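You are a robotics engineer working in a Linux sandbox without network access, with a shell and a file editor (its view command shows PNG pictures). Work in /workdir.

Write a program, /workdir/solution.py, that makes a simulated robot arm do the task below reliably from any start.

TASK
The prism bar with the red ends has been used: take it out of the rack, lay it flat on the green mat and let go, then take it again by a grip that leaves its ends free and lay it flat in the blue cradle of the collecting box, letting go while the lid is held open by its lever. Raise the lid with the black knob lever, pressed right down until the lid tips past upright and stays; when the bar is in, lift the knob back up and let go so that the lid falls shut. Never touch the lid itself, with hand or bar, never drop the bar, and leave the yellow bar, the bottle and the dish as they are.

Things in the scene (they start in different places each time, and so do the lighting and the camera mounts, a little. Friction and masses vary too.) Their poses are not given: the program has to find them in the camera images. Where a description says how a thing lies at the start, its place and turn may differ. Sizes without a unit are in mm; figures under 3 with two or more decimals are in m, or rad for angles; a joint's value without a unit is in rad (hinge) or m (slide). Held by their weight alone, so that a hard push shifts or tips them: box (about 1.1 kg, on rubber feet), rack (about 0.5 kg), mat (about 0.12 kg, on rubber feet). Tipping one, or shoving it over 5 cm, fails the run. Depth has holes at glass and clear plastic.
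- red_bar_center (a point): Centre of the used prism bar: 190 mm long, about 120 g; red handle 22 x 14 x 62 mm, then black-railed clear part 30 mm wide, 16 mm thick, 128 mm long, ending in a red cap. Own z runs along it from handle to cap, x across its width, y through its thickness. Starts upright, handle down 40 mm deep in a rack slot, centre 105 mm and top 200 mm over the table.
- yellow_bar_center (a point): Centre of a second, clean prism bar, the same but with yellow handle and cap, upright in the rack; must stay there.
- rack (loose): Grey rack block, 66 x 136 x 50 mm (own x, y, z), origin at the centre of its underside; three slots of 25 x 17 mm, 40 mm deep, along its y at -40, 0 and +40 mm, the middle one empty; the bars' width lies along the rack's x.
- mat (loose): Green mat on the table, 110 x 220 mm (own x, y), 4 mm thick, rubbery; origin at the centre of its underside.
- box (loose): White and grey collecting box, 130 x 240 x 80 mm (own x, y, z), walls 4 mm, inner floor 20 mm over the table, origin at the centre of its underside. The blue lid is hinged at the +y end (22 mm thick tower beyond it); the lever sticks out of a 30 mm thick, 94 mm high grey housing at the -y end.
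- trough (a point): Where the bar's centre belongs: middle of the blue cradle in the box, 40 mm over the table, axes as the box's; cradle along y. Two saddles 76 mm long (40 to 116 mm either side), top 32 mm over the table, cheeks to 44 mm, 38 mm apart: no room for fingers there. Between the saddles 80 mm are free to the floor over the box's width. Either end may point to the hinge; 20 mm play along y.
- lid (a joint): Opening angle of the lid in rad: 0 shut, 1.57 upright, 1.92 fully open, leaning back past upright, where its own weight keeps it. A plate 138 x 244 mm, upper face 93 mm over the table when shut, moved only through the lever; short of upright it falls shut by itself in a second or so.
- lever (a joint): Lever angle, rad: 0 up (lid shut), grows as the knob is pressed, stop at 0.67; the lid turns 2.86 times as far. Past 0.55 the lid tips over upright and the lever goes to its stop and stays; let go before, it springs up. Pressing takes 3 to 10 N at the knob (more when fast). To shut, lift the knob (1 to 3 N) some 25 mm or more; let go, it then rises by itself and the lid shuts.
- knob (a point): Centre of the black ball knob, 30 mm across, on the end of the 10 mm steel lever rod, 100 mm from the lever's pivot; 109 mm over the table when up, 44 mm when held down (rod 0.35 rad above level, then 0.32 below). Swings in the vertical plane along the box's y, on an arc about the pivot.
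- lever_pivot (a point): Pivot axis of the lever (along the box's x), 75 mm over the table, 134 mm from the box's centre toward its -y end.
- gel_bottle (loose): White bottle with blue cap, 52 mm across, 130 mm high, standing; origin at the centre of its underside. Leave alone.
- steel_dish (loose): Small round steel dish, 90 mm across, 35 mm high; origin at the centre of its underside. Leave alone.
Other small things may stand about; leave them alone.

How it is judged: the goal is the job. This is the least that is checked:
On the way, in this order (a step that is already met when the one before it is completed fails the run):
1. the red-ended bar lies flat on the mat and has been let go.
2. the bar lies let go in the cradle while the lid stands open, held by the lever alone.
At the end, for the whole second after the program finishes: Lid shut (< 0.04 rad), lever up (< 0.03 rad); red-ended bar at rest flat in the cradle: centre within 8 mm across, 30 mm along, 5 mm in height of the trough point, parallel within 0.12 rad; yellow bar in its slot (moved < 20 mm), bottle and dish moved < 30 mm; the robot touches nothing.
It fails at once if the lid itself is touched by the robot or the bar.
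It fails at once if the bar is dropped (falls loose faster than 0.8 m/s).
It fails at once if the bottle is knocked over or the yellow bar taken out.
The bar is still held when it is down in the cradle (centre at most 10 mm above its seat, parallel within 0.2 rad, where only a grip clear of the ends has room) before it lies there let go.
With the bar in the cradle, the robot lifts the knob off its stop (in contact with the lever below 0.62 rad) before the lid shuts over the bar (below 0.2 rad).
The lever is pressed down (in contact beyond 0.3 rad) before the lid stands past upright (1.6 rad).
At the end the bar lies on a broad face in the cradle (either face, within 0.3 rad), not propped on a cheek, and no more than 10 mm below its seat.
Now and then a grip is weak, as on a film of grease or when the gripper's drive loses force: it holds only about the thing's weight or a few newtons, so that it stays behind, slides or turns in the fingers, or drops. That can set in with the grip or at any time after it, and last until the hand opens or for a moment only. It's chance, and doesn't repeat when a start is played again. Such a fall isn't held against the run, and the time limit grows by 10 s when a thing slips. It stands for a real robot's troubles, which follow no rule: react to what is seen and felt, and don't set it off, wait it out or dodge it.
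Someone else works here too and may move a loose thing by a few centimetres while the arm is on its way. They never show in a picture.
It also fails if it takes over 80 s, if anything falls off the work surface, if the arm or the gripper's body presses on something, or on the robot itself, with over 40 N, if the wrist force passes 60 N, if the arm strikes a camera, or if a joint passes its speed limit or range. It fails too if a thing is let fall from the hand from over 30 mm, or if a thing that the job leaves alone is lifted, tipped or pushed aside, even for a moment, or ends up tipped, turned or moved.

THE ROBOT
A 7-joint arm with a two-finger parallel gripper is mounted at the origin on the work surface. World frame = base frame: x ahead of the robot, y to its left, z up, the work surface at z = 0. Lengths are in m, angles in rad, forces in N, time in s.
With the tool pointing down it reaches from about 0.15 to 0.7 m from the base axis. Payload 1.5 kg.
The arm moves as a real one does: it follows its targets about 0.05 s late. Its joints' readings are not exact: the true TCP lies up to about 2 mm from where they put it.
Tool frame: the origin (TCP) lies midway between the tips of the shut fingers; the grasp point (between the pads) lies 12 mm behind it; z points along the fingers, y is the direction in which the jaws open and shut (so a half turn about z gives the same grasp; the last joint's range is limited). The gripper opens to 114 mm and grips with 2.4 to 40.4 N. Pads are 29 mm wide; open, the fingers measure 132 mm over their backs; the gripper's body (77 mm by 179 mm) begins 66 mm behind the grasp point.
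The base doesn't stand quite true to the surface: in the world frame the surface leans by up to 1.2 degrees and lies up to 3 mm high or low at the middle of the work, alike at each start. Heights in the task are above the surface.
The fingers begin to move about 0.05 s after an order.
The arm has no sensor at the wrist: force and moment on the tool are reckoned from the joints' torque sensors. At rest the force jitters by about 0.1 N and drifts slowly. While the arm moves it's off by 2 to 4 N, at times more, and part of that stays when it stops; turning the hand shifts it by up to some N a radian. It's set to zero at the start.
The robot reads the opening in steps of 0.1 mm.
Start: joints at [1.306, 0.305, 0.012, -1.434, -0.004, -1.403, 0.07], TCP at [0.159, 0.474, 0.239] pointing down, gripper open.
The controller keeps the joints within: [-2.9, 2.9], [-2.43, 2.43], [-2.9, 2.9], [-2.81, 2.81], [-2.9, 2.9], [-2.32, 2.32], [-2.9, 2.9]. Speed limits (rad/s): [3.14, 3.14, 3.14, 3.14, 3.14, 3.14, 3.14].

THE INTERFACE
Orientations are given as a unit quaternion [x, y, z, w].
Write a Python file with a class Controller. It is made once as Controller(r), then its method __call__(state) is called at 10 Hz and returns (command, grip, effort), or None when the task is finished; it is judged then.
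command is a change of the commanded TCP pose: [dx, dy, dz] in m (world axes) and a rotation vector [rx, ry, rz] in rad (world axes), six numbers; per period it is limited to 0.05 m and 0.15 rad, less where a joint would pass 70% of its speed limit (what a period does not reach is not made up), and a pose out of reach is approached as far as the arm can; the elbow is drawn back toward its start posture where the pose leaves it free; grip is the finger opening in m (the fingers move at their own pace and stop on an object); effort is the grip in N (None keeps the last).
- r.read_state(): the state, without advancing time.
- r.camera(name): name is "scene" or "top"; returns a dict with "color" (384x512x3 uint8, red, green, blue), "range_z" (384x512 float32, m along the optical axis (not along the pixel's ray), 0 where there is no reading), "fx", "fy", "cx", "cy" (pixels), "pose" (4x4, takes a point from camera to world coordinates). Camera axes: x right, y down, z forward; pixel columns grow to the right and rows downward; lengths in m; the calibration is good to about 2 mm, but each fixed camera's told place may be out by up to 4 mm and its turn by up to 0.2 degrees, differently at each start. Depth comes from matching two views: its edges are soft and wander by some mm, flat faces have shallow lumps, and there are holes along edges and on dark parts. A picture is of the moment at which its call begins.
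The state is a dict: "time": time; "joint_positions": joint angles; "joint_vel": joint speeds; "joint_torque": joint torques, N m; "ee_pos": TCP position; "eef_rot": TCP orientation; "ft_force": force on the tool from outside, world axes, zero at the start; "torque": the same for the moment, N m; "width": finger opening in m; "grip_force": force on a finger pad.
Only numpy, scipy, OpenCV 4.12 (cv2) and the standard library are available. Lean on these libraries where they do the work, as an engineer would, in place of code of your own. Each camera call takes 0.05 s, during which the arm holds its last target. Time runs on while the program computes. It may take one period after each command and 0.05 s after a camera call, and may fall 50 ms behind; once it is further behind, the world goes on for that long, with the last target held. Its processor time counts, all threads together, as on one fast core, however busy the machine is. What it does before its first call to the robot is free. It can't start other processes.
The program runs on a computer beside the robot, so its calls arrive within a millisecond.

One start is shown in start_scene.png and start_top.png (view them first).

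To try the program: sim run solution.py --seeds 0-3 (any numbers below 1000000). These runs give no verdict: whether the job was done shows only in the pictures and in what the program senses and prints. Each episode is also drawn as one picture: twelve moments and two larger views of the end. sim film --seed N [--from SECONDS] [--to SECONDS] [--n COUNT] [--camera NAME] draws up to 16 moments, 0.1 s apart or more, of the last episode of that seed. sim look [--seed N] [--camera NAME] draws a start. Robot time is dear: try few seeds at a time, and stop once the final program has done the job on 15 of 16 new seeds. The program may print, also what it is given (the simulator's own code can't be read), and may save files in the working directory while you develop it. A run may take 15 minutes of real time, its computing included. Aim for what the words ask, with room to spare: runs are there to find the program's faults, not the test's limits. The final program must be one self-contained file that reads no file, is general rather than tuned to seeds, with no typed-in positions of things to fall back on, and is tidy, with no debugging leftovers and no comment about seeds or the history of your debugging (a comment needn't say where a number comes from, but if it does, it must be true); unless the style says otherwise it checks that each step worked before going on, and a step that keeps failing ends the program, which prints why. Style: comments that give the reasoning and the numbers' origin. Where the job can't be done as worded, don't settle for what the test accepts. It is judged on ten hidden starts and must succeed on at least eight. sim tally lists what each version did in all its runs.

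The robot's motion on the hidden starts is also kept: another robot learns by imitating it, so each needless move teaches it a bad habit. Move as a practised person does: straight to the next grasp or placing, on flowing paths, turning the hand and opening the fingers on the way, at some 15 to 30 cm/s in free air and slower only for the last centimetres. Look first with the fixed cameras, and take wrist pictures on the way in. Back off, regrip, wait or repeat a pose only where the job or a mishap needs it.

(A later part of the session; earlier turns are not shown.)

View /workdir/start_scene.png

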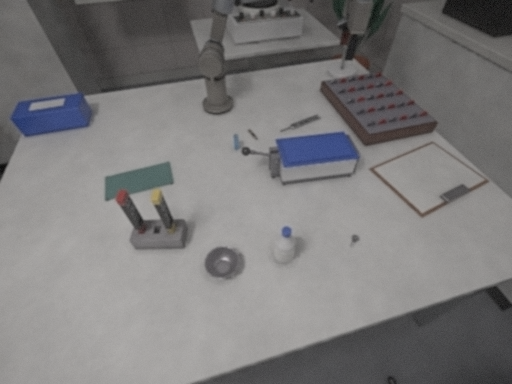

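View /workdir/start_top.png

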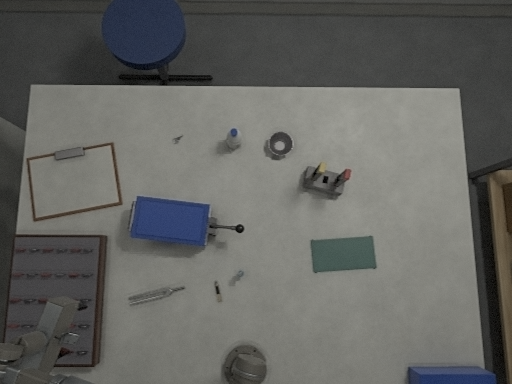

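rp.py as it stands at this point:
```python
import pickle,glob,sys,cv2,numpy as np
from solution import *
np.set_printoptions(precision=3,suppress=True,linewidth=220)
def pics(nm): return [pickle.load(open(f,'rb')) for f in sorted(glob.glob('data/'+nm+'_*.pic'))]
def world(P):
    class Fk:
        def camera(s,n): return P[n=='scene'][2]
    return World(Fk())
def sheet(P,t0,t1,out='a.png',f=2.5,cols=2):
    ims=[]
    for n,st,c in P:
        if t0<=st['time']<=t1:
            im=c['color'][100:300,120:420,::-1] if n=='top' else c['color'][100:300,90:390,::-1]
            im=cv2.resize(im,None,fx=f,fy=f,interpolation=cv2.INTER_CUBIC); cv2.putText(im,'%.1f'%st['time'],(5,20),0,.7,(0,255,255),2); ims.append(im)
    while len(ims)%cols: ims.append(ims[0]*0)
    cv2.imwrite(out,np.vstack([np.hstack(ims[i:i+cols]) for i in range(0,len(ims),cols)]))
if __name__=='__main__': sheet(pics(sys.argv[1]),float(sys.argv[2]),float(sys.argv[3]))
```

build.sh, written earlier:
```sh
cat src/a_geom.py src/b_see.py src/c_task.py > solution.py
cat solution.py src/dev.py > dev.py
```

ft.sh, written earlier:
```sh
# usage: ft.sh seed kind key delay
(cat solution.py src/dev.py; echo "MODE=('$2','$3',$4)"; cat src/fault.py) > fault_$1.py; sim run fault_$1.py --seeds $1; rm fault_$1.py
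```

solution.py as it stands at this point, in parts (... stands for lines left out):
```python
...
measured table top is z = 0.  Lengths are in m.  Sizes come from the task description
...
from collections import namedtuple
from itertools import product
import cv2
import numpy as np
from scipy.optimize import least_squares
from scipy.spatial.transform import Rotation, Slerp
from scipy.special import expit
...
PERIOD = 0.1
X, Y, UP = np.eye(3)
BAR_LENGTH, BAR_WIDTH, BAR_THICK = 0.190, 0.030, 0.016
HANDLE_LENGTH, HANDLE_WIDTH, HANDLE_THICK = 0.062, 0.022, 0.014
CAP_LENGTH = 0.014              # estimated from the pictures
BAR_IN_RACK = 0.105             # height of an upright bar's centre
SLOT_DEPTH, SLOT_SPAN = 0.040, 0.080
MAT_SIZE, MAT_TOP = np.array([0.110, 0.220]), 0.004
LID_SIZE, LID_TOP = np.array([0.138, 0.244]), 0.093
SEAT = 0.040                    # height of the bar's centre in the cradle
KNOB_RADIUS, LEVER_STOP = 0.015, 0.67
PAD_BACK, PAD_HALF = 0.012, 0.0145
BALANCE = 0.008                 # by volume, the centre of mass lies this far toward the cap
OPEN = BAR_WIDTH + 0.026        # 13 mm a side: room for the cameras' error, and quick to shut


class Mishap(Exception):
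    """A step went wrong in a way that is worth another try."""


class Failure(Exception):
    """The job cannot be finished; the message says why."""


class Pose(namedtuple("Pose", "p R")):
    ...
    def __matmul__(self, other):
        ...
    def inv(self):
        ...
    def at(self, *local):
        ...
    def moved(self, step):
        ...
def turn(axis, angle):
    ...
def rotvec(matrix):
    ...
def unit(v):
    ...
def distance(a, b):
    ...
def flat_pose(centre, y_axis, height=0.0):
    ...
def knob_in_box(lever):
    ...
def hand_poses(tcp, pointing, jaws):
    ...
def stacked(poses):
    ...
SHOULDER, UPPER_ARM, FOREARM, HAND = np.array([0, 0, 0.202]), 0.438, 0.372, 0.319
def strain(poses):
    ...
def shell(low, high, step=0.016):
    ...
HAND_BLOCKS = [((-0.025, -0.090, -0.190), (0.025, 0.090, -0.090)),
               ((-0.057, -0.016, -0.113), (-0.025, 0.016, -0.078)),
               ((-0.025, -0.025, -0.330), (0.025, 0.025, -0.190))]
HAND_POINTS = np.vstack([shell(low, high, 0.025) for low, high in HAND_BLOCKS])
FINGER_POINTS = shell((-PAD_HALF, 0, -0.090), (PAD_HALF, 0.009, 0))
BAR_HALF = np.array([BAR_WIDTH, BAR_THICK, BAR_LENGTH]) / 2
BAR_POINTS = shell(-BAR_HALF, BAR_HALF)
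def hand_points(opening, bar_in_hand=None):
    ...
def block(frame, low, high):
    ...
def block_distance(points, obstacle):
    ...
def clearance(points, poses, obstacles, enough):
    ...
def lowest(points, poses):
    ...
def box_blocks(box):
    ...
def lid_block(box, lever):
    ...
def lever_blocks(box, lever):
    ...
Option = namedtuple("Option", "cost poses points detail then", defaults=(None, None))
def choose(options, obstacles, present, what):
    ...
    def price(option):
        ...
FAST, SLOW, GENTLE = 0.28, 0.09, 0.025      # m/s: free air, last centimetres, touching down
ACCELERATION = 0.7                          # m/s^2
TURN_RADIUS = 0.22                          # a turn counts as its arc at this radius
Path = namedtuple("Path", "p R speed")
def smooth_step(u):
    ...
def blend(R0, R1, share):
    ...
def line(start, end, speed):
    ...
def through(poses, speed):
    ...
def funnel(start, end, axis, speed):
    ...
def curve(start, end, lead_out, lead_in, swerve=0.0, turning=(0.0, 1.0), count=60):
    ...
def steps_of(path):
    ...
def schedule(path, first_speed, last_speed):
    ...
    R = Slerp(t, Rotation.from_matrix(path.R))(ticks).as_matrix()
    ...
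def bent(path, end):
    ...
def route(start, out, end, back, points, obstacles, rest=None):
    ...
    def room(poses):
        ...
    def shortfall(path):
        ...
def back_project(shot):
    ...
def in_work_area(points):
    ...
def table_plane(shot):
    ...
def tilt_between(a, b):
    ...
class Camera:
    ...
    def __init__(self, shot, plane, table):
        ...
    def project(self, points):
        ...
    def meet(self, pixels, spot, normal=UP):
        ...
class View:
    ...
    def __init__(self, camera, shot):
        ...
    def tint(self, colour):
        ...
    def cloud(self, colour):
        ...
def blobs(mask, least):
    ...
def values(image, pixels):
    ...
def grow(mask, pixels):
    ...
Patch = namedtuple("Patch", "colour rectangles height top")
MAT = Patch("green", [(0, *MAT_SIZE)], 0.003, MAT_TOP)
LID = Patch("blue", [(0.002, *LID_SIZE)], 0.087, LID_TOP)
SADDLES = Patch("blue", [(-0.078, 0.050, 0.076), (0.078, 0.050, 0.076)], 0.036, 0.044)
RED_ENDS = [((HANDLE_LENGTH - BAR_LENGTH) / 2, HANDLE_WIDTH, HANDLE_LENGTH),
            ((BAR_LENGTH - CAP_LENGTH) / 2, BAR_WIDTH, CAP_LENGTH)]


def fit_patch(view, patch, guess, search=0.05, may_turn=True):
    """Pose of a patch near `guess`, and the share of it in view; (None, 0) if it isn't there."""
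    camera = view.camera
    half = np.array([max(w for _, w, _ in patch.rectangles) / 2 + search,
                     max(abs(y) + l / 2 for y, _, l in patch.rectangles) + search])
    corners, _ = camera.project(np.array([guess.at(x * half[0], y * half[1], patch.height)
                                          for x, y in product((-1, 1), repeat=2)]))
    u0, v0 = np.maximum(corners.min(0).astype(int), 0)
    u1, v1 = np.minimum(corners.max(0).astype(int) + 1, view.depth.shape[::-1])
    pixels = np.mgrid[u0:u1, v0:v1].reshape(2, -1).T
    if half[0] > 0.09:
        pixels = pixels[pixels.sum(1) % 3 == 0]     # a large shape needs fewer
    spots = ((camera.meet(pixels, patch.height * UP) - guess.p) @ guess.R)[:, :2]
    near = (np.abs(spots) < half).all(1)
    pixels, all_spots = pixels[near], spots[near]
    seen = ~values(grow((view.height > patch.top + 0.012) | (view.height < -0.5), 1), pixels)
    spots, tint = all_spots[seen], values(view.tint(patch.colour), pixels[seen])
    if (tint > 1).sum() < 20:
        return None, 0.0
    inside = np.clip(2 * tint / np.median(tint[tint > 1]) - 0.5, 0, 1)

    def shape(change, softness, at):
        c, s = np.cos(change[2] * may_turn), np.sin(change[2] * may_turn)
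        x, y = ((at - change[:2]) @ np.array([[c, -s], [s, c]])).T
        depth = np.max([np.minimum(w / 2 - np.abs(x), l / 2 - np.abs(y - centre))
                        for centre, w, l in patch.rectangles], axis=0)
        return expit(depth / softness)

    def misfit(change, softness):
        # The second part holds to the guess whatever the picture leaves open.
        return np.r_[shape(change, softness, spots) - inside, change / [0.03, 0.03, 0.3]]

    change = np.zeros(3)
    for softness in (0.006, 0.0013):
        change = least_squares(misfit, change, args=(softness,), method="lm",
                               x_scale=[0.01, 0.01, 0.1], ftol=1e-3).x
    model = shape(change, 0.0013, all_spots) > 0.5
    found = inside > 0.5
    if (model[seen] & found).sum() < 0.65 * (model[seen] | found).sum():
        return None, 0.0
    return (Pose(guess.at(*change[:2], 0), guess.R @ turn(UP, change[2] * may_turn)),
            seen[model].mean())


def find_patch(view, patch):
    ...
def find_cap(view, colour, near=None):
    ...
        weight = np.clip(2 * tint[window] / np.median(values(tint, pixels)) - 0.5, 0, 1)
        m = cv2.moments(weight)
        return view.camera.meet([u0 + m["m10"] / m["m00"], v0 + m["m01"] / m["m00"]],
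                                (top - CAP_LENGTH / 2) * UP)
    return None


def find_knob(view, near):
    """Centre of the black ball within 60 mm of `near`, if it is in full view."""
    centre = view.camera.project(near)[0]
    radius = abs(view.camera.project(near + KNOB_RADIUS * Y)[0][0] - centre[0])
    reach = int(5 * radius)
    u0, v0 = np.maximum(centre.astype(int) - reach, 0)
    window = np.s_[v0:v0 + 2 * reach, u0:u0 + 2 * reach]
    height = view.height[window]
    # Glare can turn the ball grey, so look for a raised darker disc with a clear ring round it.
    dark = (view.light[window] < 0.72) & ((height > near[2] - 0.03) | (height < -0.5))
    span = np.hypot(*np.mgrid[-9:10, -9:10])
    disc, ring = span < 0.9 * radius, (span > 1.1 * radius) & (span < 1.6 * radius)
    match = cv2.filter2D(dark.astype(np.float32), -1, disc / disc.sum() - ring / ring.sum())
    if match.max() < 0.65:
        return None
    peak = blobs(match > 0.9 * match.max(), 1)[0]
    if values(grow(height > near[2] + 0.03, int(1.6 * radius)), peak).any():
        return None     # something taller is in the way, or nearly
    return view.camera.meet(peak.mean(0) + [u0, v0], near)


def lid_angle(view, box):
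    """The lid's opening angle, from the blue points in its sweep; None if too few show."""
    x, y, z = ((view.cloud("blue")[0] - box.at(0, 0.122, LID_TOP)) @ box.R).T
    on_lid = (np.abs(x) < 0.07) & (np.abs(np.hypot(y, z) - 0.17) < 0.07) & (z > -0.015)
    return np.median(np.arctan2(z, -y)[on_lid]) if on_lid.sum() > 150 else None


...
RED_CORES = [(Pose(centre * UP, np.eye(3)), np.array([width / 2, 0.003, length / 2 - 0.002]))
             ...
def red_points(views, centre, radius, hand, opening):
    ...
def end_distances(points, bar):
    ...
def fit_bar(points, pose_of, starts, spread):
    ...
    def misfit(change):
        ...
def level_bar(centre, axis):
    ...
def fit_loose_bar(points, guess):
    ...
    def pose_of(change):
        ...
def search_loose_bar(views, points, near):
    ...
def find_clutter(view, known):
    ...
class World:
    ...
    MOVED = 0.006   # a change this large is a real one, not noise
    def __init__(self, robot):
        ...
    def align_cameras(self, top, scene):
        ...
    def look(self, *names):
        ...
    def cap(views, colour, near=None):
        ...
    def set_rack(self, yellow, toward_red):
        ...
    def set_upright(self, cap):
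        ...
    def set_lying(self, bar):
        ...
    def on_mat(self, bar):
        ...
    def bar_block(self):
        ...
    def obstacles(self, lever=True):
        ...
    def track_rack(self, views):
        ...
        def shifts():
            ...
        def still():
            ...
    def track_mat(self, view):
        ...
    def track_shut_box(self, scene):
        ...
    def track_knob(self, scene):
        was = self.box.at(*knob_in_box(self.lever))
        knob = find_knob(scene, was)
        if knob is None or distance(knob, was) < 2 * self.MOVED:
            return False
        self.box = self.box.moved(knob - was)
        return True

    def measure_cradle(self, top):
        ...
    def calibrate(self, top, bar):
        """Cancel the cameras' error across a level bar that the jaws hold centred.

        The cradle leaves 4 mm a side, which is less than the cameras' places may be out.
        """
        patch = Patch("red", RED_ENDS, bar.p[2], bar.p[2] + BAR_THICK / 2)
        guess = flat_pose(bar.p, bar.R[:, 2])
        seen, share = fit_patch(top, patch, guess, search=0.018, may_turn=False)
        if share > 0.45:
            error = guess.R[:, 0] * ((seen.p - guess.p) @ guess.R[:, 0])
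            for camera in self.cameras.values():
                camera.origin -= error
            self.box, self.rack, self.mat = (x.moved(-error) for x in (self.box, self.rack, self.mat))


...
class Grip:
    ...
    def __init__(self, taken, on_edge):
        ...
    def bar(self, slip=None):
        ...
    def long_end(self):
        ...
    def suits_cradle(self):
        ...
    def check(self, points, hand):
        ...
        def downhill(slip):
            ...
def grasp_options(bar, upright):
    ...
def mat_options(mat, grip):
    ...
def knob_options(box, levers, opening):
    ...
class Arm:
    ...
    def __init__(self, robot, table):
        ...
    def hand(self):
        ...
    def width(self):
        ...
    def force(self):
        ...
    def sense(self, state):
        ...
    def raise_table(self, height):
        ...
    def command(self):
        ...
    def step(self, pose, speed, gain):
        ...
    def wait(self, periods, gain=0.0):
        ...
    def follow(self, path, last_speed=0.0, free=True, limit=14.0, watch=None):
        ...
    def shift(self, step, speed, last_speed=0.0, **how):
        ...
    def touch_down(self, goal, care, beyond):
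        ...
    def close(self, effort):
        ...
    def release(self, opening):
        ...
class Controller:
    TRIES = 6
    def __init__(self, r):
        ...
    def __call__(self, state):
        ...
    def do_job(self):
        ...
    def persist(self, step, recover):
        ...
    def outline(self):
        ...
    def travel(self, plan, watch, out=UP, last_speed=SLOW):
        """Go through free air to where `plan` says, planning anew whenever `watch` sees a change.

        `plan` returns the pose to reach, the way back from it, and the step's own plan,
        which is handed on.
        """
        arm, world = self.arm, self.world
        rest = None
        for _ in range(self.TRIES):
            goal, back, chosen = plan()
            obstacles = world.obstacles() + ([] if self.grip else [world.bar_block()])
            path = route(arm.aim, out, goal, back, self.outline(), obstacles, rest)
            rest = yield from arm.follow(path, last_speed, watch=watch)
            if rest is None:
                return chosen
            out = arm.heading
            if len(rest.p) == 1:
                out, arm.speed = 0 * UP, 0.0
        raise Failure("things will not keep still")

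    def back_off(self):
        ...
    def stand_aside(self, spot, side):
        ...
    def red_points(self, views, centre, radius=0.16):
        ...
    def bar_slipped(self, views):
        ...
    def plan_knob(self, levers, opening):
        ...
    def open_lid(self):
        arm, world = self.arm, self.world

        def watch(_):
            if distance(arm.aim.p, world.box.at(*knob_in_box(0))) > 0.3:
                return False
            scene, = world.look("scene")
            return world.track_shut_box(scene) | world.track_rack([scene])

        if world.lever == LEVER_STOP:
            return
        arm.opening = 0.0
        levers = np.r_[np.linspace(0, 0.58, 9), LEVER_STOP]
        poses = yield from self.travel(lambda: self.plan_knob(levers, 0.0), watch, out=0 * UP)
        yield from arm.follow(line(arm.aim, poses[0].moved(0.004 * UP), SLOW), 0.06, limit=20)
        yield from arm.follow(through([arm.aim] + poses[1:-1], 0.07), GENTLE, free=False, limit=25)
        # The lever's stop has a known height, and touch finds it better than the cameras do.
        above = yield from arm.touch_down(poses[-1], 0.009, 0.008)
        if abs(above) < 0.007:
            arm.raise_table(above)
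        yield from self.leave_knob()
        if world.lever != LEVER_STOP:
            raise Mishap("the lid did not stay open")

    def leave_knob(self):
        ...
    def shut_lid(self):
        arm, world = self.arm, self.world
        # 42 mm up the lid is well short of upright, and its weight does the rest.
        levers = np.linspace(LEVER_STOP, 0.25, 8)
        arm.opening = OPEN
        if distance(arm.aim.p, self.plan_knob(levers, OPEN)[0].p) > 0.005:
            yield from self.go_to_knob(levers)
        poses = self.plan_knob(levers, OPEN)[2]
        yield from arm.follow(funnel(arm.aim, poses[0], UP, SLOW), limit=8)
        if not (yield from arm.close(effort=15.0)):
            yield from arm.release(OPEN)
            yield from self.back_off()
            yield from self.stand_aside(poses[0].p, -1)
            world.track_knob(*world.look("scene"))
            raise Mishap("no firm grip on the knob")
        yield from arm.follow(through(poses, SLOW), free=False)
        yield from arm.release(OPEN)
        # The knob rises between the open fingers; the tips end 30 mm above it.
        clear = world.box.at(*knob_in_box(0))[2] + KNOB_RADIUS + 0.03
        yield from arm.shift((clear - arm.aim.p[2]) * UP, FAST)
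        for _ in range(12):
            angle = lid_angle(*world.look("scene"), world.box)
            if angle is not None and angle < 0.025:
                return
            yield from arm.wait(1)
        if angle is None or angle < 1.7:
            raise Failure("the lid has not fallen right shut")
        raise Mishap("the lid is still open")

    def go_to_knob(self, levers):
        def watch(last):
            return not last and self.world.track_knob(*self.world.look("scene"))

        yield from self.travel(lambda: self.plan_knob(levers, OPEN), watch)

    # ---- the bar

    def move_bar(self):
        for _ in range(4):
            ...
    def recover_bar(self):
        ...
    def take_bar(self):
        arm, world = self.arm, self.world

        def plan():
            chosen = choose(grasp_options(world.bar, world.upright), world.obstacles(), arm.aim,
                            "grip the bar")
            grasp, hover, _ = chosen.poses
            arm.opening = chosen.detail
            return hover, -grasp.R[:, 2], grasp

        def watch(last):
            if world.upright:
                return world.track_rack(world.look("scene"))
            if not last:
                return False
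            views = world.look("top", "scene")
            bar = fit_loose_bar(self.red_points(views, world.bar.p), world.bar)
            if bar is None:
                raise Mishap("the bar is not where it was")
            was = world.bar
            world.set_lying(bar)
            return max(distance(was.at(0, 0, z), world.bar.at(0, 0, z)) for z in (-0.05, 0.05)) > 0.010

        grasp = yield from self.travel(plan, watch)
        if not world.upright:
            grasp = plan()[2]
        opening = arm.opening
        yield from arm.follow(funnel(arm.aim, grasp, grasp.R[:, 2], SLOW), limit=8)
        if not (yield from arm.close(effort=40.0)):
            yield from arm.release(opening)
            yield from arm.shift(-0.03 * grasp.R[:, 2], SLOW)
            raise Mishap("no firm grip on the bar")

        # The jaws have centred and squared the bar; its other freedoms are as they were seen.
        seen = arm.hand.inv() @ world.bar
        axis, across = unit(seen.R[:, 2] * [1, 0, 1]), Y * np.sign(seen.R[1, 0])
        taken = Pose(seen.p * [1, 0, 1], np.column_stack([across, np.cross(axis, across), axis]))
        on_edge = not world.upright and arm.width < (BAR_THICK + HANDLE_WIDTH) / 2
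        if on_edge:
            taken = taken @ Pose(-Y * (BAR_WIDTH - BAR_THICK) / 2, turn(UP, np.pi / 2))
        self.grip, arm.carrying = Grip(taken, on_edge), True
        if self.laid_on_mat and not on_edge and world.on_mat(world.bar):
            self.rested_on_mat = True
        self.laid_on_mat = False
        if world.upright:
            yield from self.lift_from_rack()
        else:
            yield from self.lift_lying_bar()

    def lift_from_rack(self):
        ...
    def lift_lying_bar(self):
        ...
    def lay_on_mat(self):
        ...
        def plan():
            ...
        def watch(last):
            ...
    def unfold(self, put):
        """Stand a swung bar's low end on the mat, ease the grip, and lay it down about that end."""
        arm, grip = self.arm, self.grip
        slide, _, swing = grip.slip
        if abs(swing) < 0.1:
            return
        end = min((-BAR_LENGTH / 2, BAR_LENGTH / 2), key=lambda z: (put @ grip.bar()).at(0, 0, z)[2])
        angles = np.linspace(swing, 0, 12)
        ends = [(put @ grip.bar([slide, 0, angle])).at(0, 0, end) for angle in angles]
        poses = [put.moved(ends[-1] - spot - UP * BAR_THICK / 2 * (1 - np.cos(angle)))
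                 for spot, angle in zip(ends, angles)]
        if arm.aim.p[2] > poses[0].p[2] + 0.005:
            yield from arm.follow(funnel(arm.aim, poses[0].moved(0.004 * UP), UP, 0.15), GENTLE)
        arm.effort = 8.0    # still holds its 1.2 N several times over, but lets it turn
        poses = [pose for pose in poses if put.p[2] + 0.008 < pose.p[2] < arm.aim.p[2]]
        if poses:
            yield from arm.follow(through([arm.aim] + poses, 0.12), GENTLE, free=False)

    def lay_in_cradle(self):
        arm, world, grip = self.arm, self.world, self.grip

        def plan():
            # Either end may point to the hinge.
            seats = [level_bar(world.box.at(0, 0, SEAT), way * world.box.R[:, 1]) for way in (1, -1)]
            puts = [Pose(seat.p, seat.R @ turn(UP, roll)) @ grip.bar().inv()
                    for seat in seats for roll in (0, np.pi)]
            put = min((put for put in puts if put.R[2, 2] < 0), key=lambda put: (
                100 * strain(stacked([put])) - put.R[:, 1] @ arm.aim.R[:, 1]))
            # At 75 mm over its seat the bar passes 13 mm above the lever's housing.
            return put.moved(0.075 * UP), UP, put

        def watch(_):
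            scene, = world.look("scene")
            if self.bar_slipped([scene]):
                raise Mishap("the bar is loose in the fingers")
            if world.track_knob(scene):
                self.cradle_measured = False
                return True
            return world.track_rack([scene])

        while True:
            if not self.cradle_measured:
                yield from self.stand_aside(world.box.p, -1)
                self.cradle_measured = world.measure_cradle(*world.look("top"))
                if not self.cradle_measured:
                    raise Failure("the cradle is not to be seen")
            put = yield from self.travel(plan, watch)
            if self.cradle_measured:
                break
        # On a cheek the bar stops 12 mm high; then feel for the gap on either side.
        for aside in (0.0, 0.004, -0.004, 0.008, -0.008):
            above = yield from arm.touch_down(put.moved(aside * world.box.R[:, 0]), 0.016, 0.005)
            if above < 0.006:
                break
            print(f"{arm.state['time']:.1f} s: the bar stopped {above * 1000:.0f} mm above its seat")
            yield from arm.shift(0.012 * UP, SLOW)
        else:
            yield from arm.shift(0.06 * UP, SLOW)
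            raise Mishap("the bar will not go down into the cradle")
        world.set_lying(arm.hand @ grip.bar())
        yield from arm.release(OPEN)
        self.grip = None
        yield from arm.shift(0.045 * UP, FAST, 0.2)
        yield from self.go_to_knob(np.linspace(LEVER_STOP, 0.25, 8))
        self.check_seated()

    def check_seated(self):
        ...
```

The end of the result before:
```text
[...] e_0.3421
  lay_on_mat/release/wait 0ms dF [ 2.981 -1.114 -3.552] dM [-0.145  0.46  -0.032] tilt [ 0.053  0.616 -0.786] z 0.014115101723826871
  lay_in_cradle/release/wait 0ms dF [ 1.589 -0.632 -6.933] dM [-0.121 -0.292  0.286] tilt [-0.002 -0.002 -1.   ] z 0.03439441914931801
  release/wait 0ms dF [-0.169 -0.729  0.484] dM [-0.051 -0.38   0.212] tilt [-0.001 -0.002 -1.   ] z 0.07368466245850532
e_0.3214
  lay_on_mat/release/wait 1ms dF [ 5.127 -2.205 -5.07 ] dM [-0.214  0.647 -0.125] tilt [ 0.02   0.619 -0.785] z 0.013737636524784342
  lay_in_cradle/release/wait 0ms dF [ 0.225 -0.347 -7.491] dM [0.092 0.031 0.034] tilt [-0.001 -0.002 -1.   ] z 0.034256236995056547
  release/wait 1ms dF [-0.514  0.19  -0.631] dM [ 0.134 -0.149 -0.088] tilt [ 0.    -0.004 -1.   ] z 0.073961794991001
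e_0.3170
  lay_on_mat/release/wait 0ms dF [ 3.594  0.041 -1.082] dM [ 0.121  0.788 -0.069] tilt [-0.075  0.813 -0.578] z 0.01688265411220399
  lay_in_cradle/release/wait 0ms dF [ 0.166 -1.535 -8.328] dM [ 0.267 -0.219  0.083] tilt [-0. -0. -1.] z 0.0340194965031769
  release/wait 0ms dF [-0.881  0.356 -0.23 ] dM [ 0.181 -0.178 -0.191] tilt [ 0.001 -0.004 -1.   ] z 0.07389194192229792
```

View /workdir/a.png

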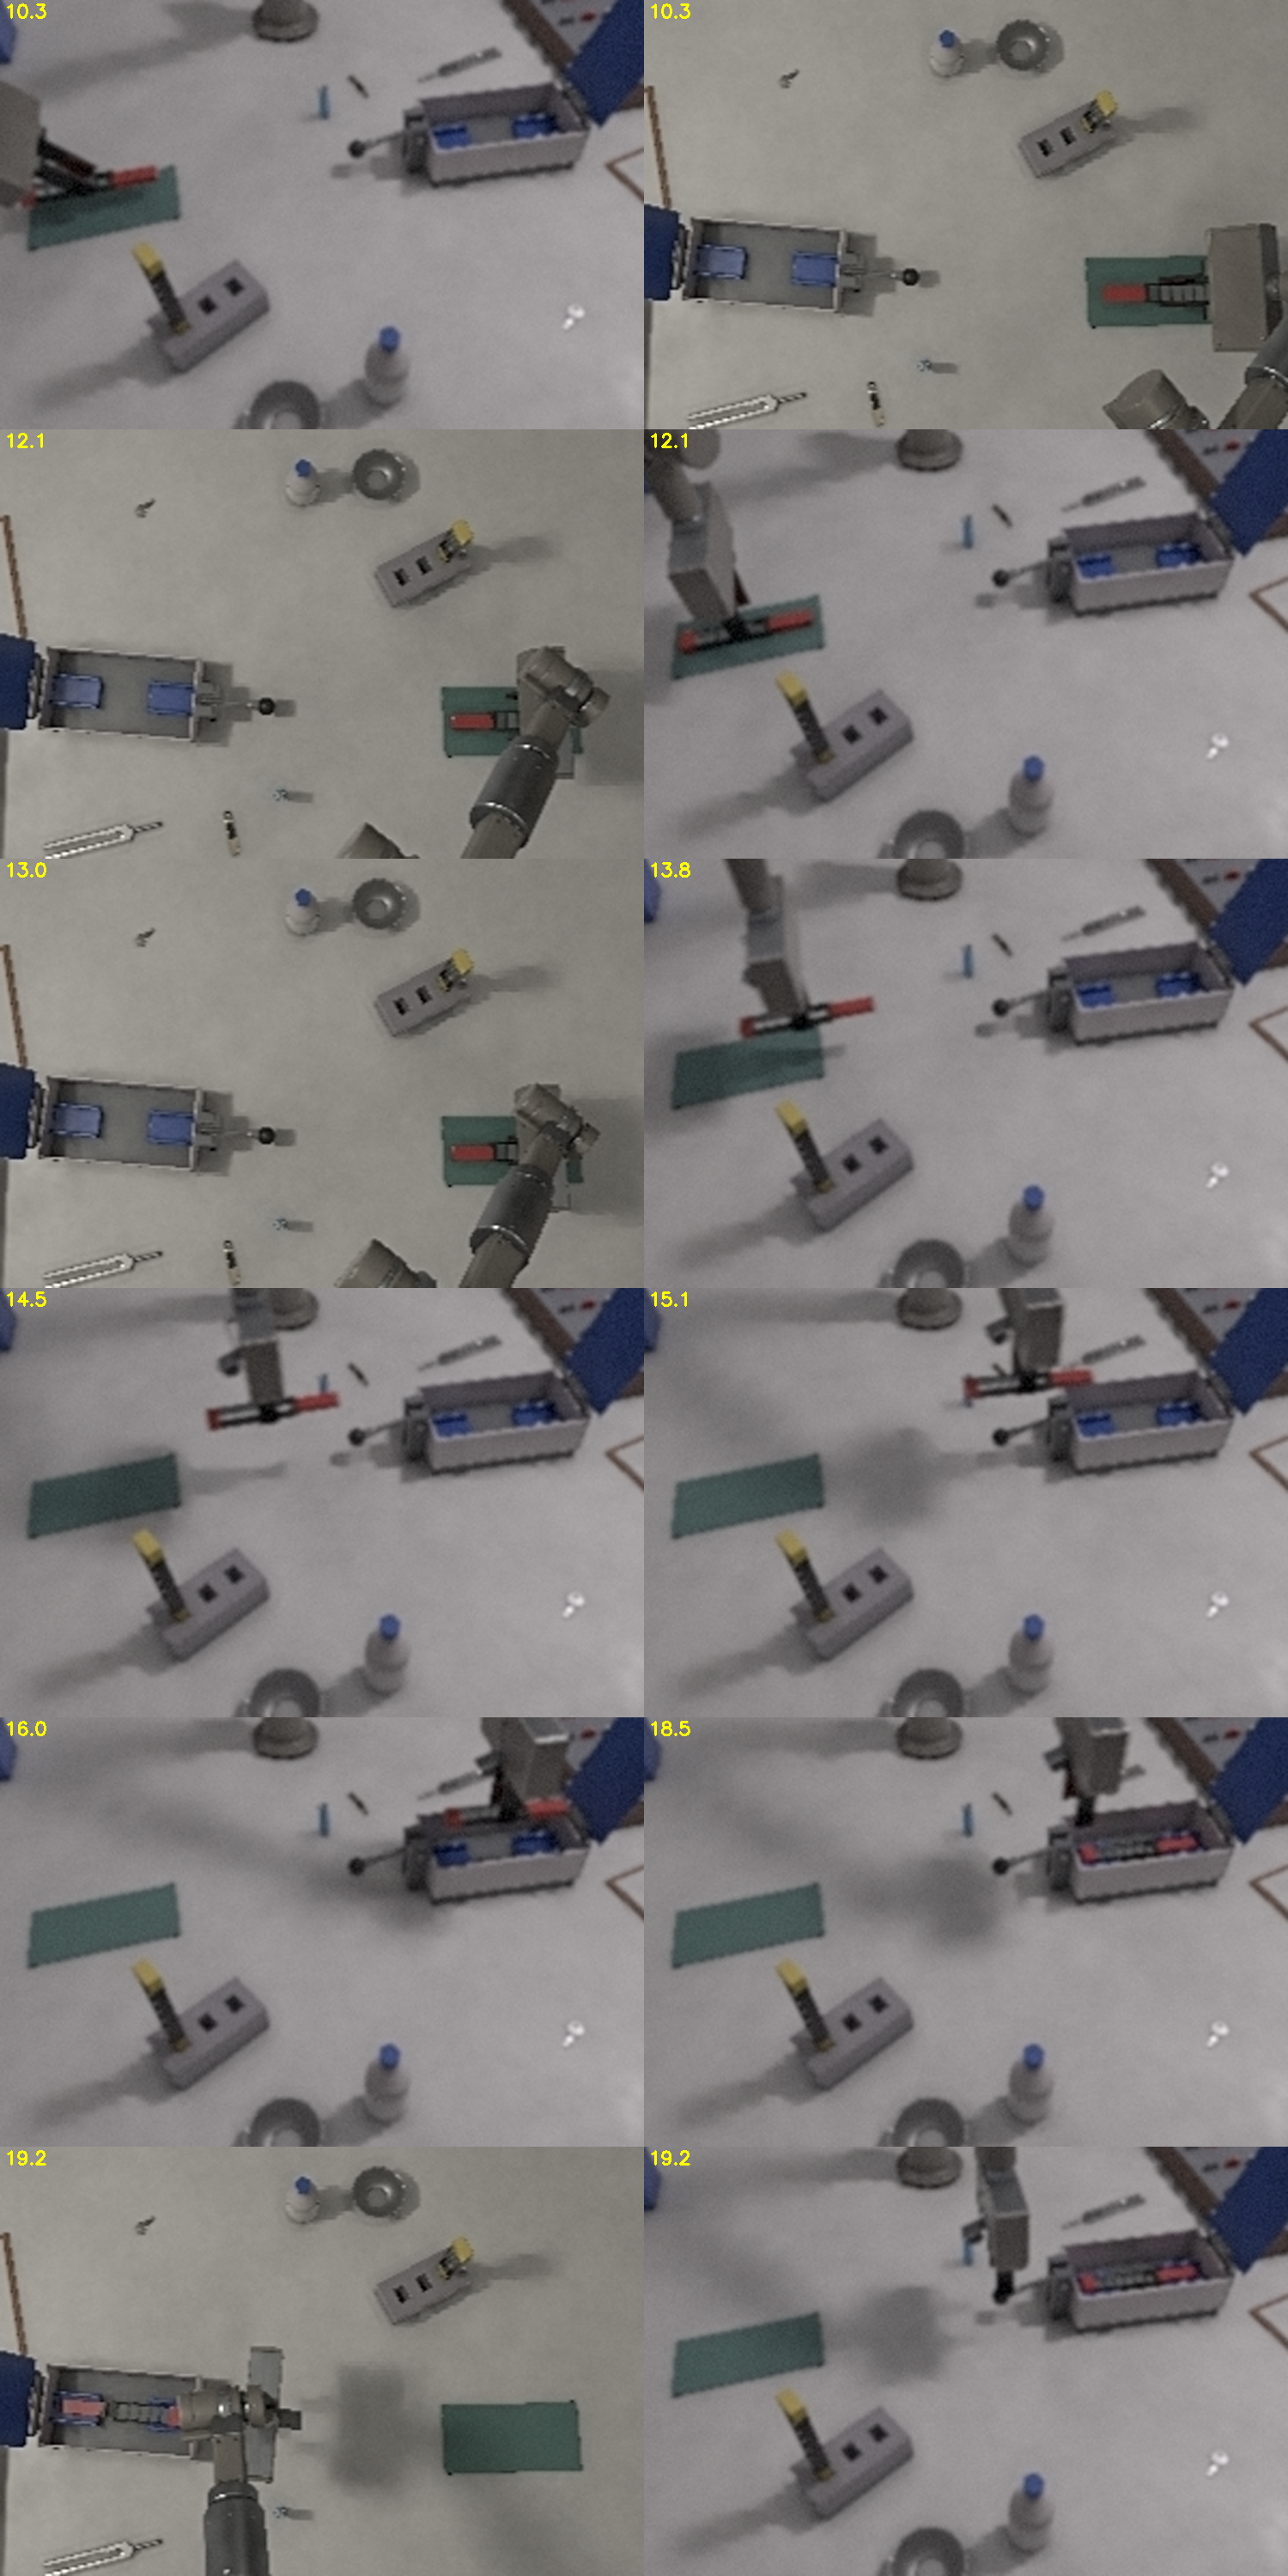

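```bash
cd /workdir && cat > t11.py <<'E'
from rp import *
import solution as S
P=pics('e_0.3486'); W=world(P)
n,st,c=[p for p in P if p[0]=='top' and 13.5<p[1]['time']<14.2][0]
v=View(W.cameras['top'],c)
hand=W.table.inv()@Pose(st['ee_pos'],Rotation.from_quat(st['eef_rot']).as_matrix())
uv=v.camera.project(hand.p)[0].astype(int); print(uv)
w=np.s_[uv[1]-8:uv[1]+8,uv[0]-34:uv[0]-12]
np.set_printoptions(precision=1)
print(v.tint('red')[w]); print((v.height[w]*1e3).astype(int))
E
python3 t11.py
```

```text
[340 261]
[[-0.1 -0.2 -0.4 -0.6 -0.8 -0.9 -0.9 -0.9 -0.9 -0.9 -0.9 -0.9 -0.9 -0.9 -0.9 -0.9 -0.9 -1.  -1.  -1.  -1.  -1. ]
 [-0.1 -0.2 -0.4 -0.6 -0.8 -0.9 -0.9 -0.8 -0.7 -0.7 -0.6 -0.6 -0.6 -0.6 -0.7 -0.8 -0.9 -0.9 -0.9 -0.9 -0.9 -0.9]
 [-0.1 -0.2 -0.3 -0.5 -0.7 -0.8 -0.8 -0.6 -0.4 -0.2 -0.1 -0.  -0.  -0.2 -0.4 -0.6 -0.7 -0.8 -0.8 -0.9 -0.8 -0.8]
 [-0.1 -0.1 -0.3 -0.5 -0.6 -0.7 -0.6 -0.3  0.   0.4  0.8  0.9  0.8  0.6  0.2 -0.1 -0.4 -0.6 -0.8 -0.8 -0.8 -0.8]
 [-0.  -0.1 -0.3 -0.4 -0.6 -0.6 -0.4 -0.   0.6  1.2  1.6  1.8  1.7  1.4  1.   0.5 -0.1 -0.5 -0.6 -0.7 -0.7 -0.8]
 [-0.  -0.1 -0.3 -0.4 -0.5 -0.5 -0.2  0.3  1.1  1.7  2.3  2.5  2.3  2.   1.4  0.7  0.2 -0.1 -0.3 -0.4 -0.4 -0.3]
 [-0.  -0.1 -0.2 -0.4 -0.5 -0.4 -0.1  0.5  1.4  2.2  2.8  3.   2.8  2.3  1.6  0.9  0.3  0.  -0.2 -0.3 -0.2 -0.2]
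 [-0.1 -0.1 -0.2 -0.3 -0.4 -0.4 -0.1  0.6  1.6  2.5  3.   3.2  3.1  2.6  1.8  1.   0.4  0.1 -0.1 -0.2 -0.2 -0.2]
 [-0.  -0.1 -0.2 -0.3 -0.4 -0.4 -0.   0.7  1.6  2.5  3.   3.3  3.2  2.8  1.9  1.1  0.5  0.1 -0.1 -0.2 -0.2 -0.2]
 [-0.  -0.1 -0.1 -0.3 -0.3 -0.3 -0.   0.6  1.6  2.5  3.   3.2  3.2  2.7  1.9  1.1  0.5  0.1 -0.1 -0.2 -0.2 -0.2]
 [-0.  -0.1 -0.1 -0.2 -0.3 -0.3 -0.1  0.6  1.5  2.3  2.9  3.2  3.1  2.6  1.8  1.1  0.5  0.1 -0.1 -0.2 -0.2 -0.2]
 [-0.  -0.  -0.1 -0.2 -0.3 -0.3 -0.1  0.4  1.2  2.   2.6  2.9  2.8  2.4  1.7  1.   0.5  0.1 -0.1 -0.2 -0.3 -0.3]
 [-0.  -0.  -0.1 -0.2 -0.3 -0.4 -0.2  0.2  0.9  1.7  2.2  2.5  2.4  2.1  1.6  1.   0.5 -0.  -0.3 -0.5 -0.5 -0.5]
 [-0.  -0.  -0.1 -0.2 -0.3 -0.4 -0.4 -0.1  0.5  1.2  1.8  2.2  2.1  1.8  1.4  0.8  0.1 -0.4 -0.6 -0.7 -0.8 -0.8]
 [-0.  -0.  -0.1 -0.2 -0.3 -0.5 -0.5 -0.3 -0.   0.4  0.8  1.1  1.1  0.9  0.5  0.1 -0.4 -0.7 -0.8 -0.8 -0.9 -0.9]
 [-0.  -0.  -0.1 -0.2 -0.3 -0.4 -0.6 -0.5 -0.4 -0.2 -0.   0.1  0.1 -0.  -0.3 -0.5 -0.7 -0.8 -0.8 -0.8 -0.9 -0.9]]
[[   -3     0     0     4     2     2     2     2     2     2     2     6     4     4     2     4     4     3     5     3     2     1]
 [   -1    -1     0     0     2     3     3     2     2     2     2     4     4     4     2     2     2     2     3     3     3     1]
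 [   -1    -1     0     1     3     5     4     4     4     4     4     6     6     6     4     4     2     3     3     4     5     6]
 [   -1    -1     0     0     4     7     4     4     4     5     5     6     8     8     8     7     7     7     5     6     6     6]
 [    0     0     0     0     4     5     4     4     6     8    11    15    15    12     9     7     7     7     8     8     6     6]
 [    0     0     0     0     3     4     3     4     8    11    18    18    18    22    17     9 -1000 -1000 -1000 -1000 -1000 -1000]
 [    0     0    -1     0     1     3     3     4     8    18    19    20    22    22    22 -1000 -1000 -1000 -1000 -1000 -1000 -1000]
 [    0    -1    -1     0     3     4     3     4     8    14    20    20    22    22    21 -1000 -1000 -1000 -1000 -1000 -1000 -1000]
 [   -2    -2    -2     0     2     4     4     4     5    11    18    18    20    21    21 -1000 -1000 -1000 -1000 -1000 -1000 -1000]
 [   -2    -3    -2    -1     2     3     4     5     8    11    15    17    18    21    20 -1000 -1000 -1000 -1000 -1000 -1000 -1000]
 [   -3    -2    -2    -2     0     2     3     4     7    10    15    18    19    21    20 -1000 -1000 -1000 -1000 -1000 -1000 -1000]
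 [   -3    -4    -3    -3    -2     0     2     3     6     8    14    17    21    21    19    18 -1000 -1000 -1000 -1000 -1000 -1000]
 [   -4    -4    -4    -3    -2     0     3     4     5     7    10    16    19    20    19    15    10    10    10    10    10    10]
 [   -3    -4    -4    -1     0     0     2     3     5     6     9    11    17    18    15    13    10    10    10    10     4     4]
 [   -2    -3    -1    -1     0     0     2     3     5     5     7     9     9     9     9     6     6     2     3     3     3     3]
 [   -2    -2    -1     0     1     1     2     3     3     3     5     7     7     8     6     5     3     2     3     2     2     2]]
```

```bash
cd /workdir && cat > t12.py <<'E'
exec(open('replay.py').read().split('oc=Grip')[0])
import inspect
src=inspect.getsource(S.fit_patch).replace("    if (model[seen] & found)","    if patch.colour=='red': print('  ch',change*1e3,'inter',(model[seen]&found).sum(),'model',model[seen].sum(),'found',found.sum(),'share',seen[model].mean())\n    if (model[seen] & found)")
exec(src,S.__dict__)
for nm in sys.argv[1:]:
    print(nm); rb=Rb(pics(nm)); c=Controller(rb)
    for l in pickle.load(open('data/'+nm+'.pkl','rb'))['log']:
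        rb.t=l[1]['time']
        if c(l[1]) is None or rb.t>16: break
E
python3 t12.py e_0.3486 e_0.3401 e_0.3325 e_0.3443
```

```text
e_0.3486
  ch [3.136 0.112 0.   ] inter 37 model 37 found 58 share 0.23870967741935484
e_0.3401
  ch [0.544 2.    0.   ] inter 112 model 113 found 138 share 0.7635135135135135
e_0.3325
  ch [-1.252  0.563  0.   ] inter 70 model 70 found 93 share 0.49645390070921985
e_0.3443
  ch [1.722 0.429 0.   ] inter 119 model 123 found 140 share 0.8092105263157895
```

```bash
cd /workdir && cat > t13.py <<'E'
from rp import *
for f in sys.argv[1:]:
    nm=f[5:-4]; P=pics(nm)
    try: W=world(P)
    except Exception as e: continue
    near=W.box.at(*knob_in_box(LEVER_STOP)); rows=[]
    for n,st,c in P:
        if n!='scene' or not 8<st['time']<17: continue
        view=View(W.cameras[n],c)
        centre = view.camera.project(near)[0]
        radius = abs(view.camera.project(near + KNOB_RADIUS * Y)[0][0] - centre[0])
        reach = int(8 * radius)
        u0, v0 = np.maximum(centre.astype(int) - reach, 0)
        window = np.s_[v0:v0 + 2 * reach, u0:u0 + 2 * reach]
        height = view.height[window]
        raised=(height > near[2] - 0.03) | (height < -0.5)
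        dark = (view.light[window] < 0.72) & raised
        span = np.hypot(*np.mgrid[-12:13, -12:13])
        disc, ring = span < 0.9 * radius, (span > 1.1 * radius) & (span < 1.6 * radius)
        out=(span>1.5*radius)&(span<2.1*radius)
        match = cv2.filter2D(dark.astype(np.float32), -1, disc / disc.sum() - ring / ring.sum())
        hi=cv2.filter2D(raised.astype(np.float32), -1, out/out.sum())
        d=np.hypot(*(np.mgrid[:match.shape[0],:match.shape[1]]-(centre-[u0,v0])[::-1,None,None]))
        a=np.argmax(np.where(d<radius,match,-1)); b=np.argmax(np.where(d>2*radius,match,-1))
        rows.append([match.flat[a],hi.flat[a],match.flat[b],hi.flat[b]])
    r=np.array(rows); k=r[:,2].argmax()
    print(nm,'r %.1f'%radius,'true match min/med',r[:,0].min().round(2),np.median(r[:,0]).round(2),'hi med/max',np.median(r[:,1]).round(2),r[:,1].max().round(2),'| false',r[k,2:])
E
python3 t13.py $(ls -t data/e_*.pkl)
```

```text
e_0.3408 r 5.0 true match min/med 0.87 0.88 hi med/max 0.1 0.1 | false [0.806 0.78 ]
e_0.3401 r 4.3 true match min/med 0.39 0.92 hi med/max 0.09 0.63 | false [0.776 0.342]
e_0.3225 r 4.5 true match min/med 0.81 0.87 hi med/max 0.09 0.34 | false [0.708 0.164]
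e_0.3443 r 4.8 true match min/med 0.85 0.92 hi med/max 0.09 0.1 | false [0.738 0.   ]
e_0.3486 r 4.3 true match min/med 0.87 0.91 hi med/max 0.08 0.1 | false [0.789 0.25 ]
e_0.3421 r 4.7 true match min/med 0.8 0.96 hi med/max 0.1 0.47 | false [ 0.856 -0.   ]
e_0.3214 r 5.0 true match min/med 0.86 0.89 hi med/max 0.09 0.11 | false [0.744 0.482]
e_0.3170 r 4.9 true match min/med 0.77 0.78 hi med/max 0.1 0.11 | false [0.875 0.449]
e_0.3502 r 5.1 true match min/med 0.81 0.82 hi med/max 0.09 0.11 | false [0.75  0.529]
e_0.3220 r 4.4 true match min/med 0.93 1.0 hi med/max 0.1 0.11 | false [0.727 0.21 ]
e_0.3163 r 4.6 true match min/med 0.7 0.74 hi med/max 0.43 0.44 | false [0.767 0.466]
e_0.3515 r 4.5 true match min/med 0.87 0.89 hi med/max 0.09 0.1 | false [0.701 0.318]
e_0.3203 r 4.8 true match min/med 0.11 0.89 hi med/max 0.09 0.9 | false [0.823 0.976]
e_0.3325 r 5.2 true match min/med 0.92 0.93 hi med/max 0.09 0.09 | false [0.836 0.572]
e_0.3455 r 4.3 true match min/med 0.94 0.96 hi med/max 0.08 0.11 | false [0.579 0.464]
e_0.3520 r 4.8 true match min/med 0.58 0.92 hi med/max 0.1 0.44 | false [0.701 0.167]
e_0.3160 r 5.0 true match min/med 0.87 0.92 hi med/max 0.09 0.1 | false [0.606 0.587]
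e_0.3552 r 5.2 true match min/med 0.94 0.97 hi med/max 0.09 0.11 | false [0.683 0.544]
e_0.3230 r 4.7 true match min/med -0.0 0.87 hi med/max 0.09 1.0 | false [0.86 0.  ]
e_0.3224 r 4.6 true match min/med 0.84 0.92 hi med/max 0.09 0.1 | false [0.652 0.027]
e_0.3540 r 4.9 true match min/med 0.92 0.93 hi med/max 0.09 0.1 | false [0.594 0.462]
e_0.3558 r 4.5 true match min/med 0.87 0.88 hi med/max 0.09 0.11 | false [0.787 0.757]
e_0.3242 r 4.6 true match min/med 0.87 0.92 hi med/max 0.08 0.09 | false [0.666 0.27 ]
e_0.3307 r 5.2 true match min/med 0.89 0.91 hi med/max 0.09 0.11 | false [0.769 0.422]
e_0.3217 r 4.7 true match min/med 0.83 0.85 hi med/max 0.09 0.11 | false [0.716 0.799]
e_0.3396 r 4.5 true match min/med 0.89 0.92 hi med/max 0.1 0.11 | false [0.698 0.3  ]
e_0.3353 r 5.3 true match min/med 0.82 0.91 hi med/max 0.09 0.1 | false [0.719 0.469]
e_0.3494 r 5.2 true match min/med 0.89 0.94 hi med/max 0.09 0.1 | false [0.625 0.617]
```

```bash
cd /workdir && python3 - <<'E'
from ed import *
B.between('def find_knob(view, near):','def lid_angle(', '''def find_moved_knob(view, was):
    """Centre of the black ball, if it has plainly left `was` for a place within 60 mm."""
    centre = view.camera.project(was)[0]
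    radius = distance(view.camera.project(was + KNOB_RADIUS * Y)[0], centre)
    reach = int(5 * radius)
    u0, v0 = np.maximum(centre.astype(int) - reach, 0)
    window = np.s_[v0:v0 + 2 * reach, u0:u0 + 2 * reach]
    height = view.height[window]
    raised = (height > was[2] - 0.03) | (height < -0.5)
    span = np.hypot(*np.mgrid[-12:13, -12:13]) / radius

    def share(mask, inner, outer):
        ring = (span >= inner) & (span < outer)
        return cv2.filter2D(mask.astype(np.float32), -1, ring / ring.sum())

    # Glare can turn the ball grey, so look for a raised darker disc with a clear ring round it.
    dark = raised & (view.light[window] < 0.72)
    match = share(dark, 0, 0.9) - share(dark, 1.1, 1.6)
    hidden = grow(height > was[2] + 0.03, int(1.6 * radius))
    v, u = np.indices(height.shape)
    old_place = np.hypot(u + u0 - centre[0], v + v0 - centre[1]) < 0.8 * radius
    if (old_place & (hidden | (match > 0.6))).any():
        return None
    # The rack's slots are dark spots too, but they lie in a raised face.
    match[hidden | (share(raised, 1.5, 2.1) > 0.45)] = 0
    _, best, _, peak = cv2.minMaxLoc(match)
    return view.camera.meet(np.add(peak, [u0, v0]), was) if best > 0.7 else None


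''')
B.rep('''        knob = find_knob(scene, was)
        if knob is None or distance(knob, was) < 2 * self.MOVED:
            return False
''','''        knob = find_moved_knob(scene, was)
        if knob is None:
            return False
''')
B.rep('def fit_patch(view, patch, guess, search=0.05, may_turn=True):','def fit_patch(view, patch, guess, search=0.05, may_turn=True, overlap=0.65):')
B.rep('< 0.65 * (model[seen] | found)','< overlap * (model[seen] | found)')
B.rep('''        seen, share = fit_patch(top, patch, guess, search=0.018, may_turn=False)
        if share > 0.45:
''','''        # The cap alone, a quarter of the red, will do; blur makes it look half as large again.
        seen, share = fit_patch(top, patch, guess, search=0.018, may_turn=False, overlap=0.45)
        if share > 0.18:
''')
E
cat ed.py; sh build.sh; sed -n '/^def find_moved/,/^def lid_angle/p' solution.py | tail -8
cat > t14.py <<'E'
from rp import *
rng=np.random.default_rng(0); tot=np.zeros(5,int)
for f in sys.argv[1:]:
    nm=f[5:-4]; P=pics(nm); W=world(P)
    near=W.box.at(*knob_in_box(LEVER_STOP))
    for n,st,c in P:
        if n!='scene' or not 8<st['time']<17: continue
        view=View(W.cameras[n],c)
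        k=find_moved_knob(view,near); tot[0]+=1
        if k is not None: print(nm,st['time'],'FALSE',(k-near)*1e3); tot[1]+=1
        a=rng.uniform(0,6.3); d=rng.uniform(.02,.045)*np.array([np.cos(a),np.sin(a),0])
        k=find_moved_knob(view,near+d)
        if k is None: tot[2]+=1
        elif distance(k,near)<.01: tot[3]+=1
        else: tot[4]+=1; print(nm,st['time'],'wrong',(k-near)*1e3)
print('n,false,missed,found,wrong',tot)
E
python3 t14.py $(ls -t data/e_*.pkl)
```

```text
class F:
    def __init__(s,n): s.n='src/'+n; s.s=open(s.n).read()
    def rep(s,a,b):
        assert s.s.count(a)==1,(s.s.count(a),a); s.s=s.s.replace(a,b); s.w()
    def between(s,a,b,new):
        i=s.s.index(a); j=s.s.index(b,i); s.s=s.s[:i]+new+s.s[j:]; s.w()
    def w(s): open(s.n,'w').write(s.s)
A,B,C=F('a_geom.py'),F('b_see.py'),F('c_task.py')
        return None
    # The rack's slots are dark spots too, but they lie in a raised face.
    match[hidden | (share(raised, 1.5, 2.1) > 0.45)] = 0
    _, best, _, peak = cv2.minMaxLoc(match)
    return view.camera.meet(np.add(peak, [u0, v0]), was) if best > 0.7 else None


def lid_angle(view, box):
e_0.3160 13.7667 wrong [-45.355 -74.294   0.   ]
n,false,missed,found,wrong [232   0  31 200   1]
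```

```bash
cd /workdir && python3 - <<'E'
from ed import *
C.between('''        while True:
            if not self.cradle_measured:''','''        world.set_lying(arm.hand @ grip.bar())''','''        for _ in range(self.TRIES):
            yield from self.find_cradle()
            put = yield from self.travel(plan, watch)
            if self.cradle_measured:
                break
        else:
            raise Failure("the box will not keep still")
        yield from self.seat_bar(put)
''')
C.rep('''        yield from self.go_to_knob(np.linspace(LEVER_STOP, 0.25, 8))
        self.check_seated()
''','''        yield from self.go_to_knob()
        self.check_seated()

    def find_cradle(self):
        """The cradle is measured in passing; only if that failed or is out of date, stop and look."""
        for side in (-1, 1):
            if not self.cradle_measured:
                yield from self.stand_aside(self.world.box.p, side)
                self.cradle_measured = self.world.measure_cradle(*self.world.look("top"))
        if not self.cradle_measured:
            raise Failure("the cradle is not to be seen")

    def seat_bar(self, put):
        """Lower the bar into the cradle.  On a cheek it stops 12 mm high: then try to either side."""
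        arm = self.arm
        for aside in (0.0, 0.004, -0.004, 0.008, -0.008):
            goal = put.moved(aside * self.world.box.R[:, 0])
            above = yield from arm.touch_down(goal, 0.016, 0.005)
            if 0.003 < above < 0.008:
                # A bar that has sagged lands on one end; an easier grip lets it settle.
                arm.effort = EASY_GRIP
                yield from arm.wait(1)
                above = yield from arm.touch_down(goal, 0.016, 0.005)
            if above < 0.005:
                return
            print(f"{arm.state['time']:.1f} s: the bar stopped {above * 1000:.0f} mm above its seat")
            arm.effort = FIRM_GRIP
            yield from arm.shift(0.012 * UP, SLOW)
        yield from arm.shift(0.06 * UP, SLOW)
        raise Mishap("the bar will not go down into the cradle")
''')
C.rep('''        arm.effort = 8.0    # still holds its 1.2 N several times over, but lets it turn
''','''        arm.effort = EASY_GRIP
''')
C.rep('arm.close(effort=40.0)','arm.close(FIRM_GRIP)')
C.rep('arm.close(effort=15.0)','arm.close(KNOB_GRIP)')
A.rep('''

class Mishap''','''
# Grips in N: the gripper's most, to keep a 190 mm bar from swinging; enough for the bar's
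# 1.2 N several times over, but letting it turn; five times what lifting the knob takes.
FIRM_GRIP, EASY_GRIP, KNOB_GRIP = 40.0, 8.0, 15.0

# Lever angles along the knob's arc.  Pressed, the lid tips over at 0.55; lifted to 0.25,
# which is 42 mm, the lid is well short of upright and its weight does the rest.
PRESS, LIFT = np.r_[np.linspace(0, 0.58, 9), LEVER_STOP], np.linspace(LEVER_STOP, 0.25, 8)


class Mishap''')
C.rep('''        levers = np.r_[np.linspace(0, 0.58, 9), LEVER_STOP]
        poses = yield from self.travel(lambda: self.plan_knob(levers, 0.0)''','''        poses = yield from self.travel(lambda: self.plan_knob(PRESS, 0.0)''')
C.between('''        # 42 mm up the lid''','''        yield from arm.follow(funnel(arm.aim, poses[0], UP, SLOW), limit=8)''','''        arm.opening = OPEN
        hover, _, poses = self.plan_knob(LIFT, OPEN)
        if distance(arm.aim.p, hover.p) > 0.005:
            poses = yield from self.go_to_knob()
''')
C.rep('def go_to_knob(self, levers):','def go_to_knob(self):')
C.rep('        yield from self.travel(lambda: self.plan_knob(levers, OPEN), watch)','        return (yield from self.travel(lambda: self.plan_knob(LIFT, OPEN), watch))')
E
sh build.sh; cat ft.sh src/fault.py; sim run dev.py --seeds 29,32,35 2>&1 | tail -40
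```

```text
# usage: ft.sh seed kind key delay
(cat solution.py src/dev.py; echo "MODE=('$2','$3',$4)"; cat src/fault.py) > fault_$1.py; sim run fault_$1.py --seeds $1; rm fault_$1.py

_D=Controller
class Controller(_D):
    n=0; phase=0; fake=False
    def __call__(s,st):
        if s.fake: st=dict(st,grip_force=s.arm.effort)
        return super().__call__(st)
    def tamper(s,tag,st,out):
        c,g,e=out; kind,key,delay=MODE
        if s.phase==0 and key in tag:
            s.n+=1
            if s.n>delay: s.phase=1; s.n=0; print('inject',MODE,'%.1f'%st['time'])
        if s.phase==1:
            s.n+=1; s.fake=True
            if g>0.02 and s.n>1: s.phase=2; s.fake=False
            elif kind=='weak': e=2.4
            elif kind=='loose': g=0.033
            elif kind=='drop':
                g=0.038
                if s.n>3: s.phase=2; s.fake=False
            elif kind=='blip':
                g=0.031
                if s.n>1: s.phase=2; s.fake=False
            elif kind=='off':
                s.world.box=s.world.box.moved(.007*X); s.phase=2; s.fake=False
        return c,g,e
seed 29: ran (24.2 s, 0.05 s of it while the program computed)
  peaks (forces smoothed over 0.04 s; joint_speed as a share of its limit): {'wrist_N': 13.12, 'joint_speed': 0.76}
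  printed:
    /workdir/data/e_0.3486
    touch -1.5
    table -1.5
    touch +2.0
    touch -0.9
    Done: the bar is in the cradle and the lid is shut.
seed 32: ran (23.32 s, 0.07 s of it while the program computed)
  peaks (forces smoothed over 0.04 s; joint_speed as a share of its limit): {'wrist_N': 9.23, 'joint_speed': 0.57}
  printed:
    /workdir/data/e_0.3401
    touch -3.5
    table -3.5
    touch +4.3
    touch -0.2
    Done: the bar is in the cradle and the lid is shut.
seed 35: ran (22.97 s, 0.07 s of it while the program computed)
  peaks (forces smoothed over 0.04 s; joint_speed as a share of its limit): {'wrist_N': 8.71, 'joint_speed': 0.73}; upsets: ['mat was moved 22 mm at 3.6 s']
  printed:
    /workdir/data/e_0.3408
    touch -3.4
    table -3.4
    touch +0.6
    touch -0.3
    Done: the bar is in the cradle and the lid is shut.
seed 29 drawn, picture: /workdir/pics/film_75_29.png
seed 32 drawn, picture: /workdir/pics/film_75_32.png
seed 35 drawn, picture: /workdir/pics/film_75_35.png
3 run
```

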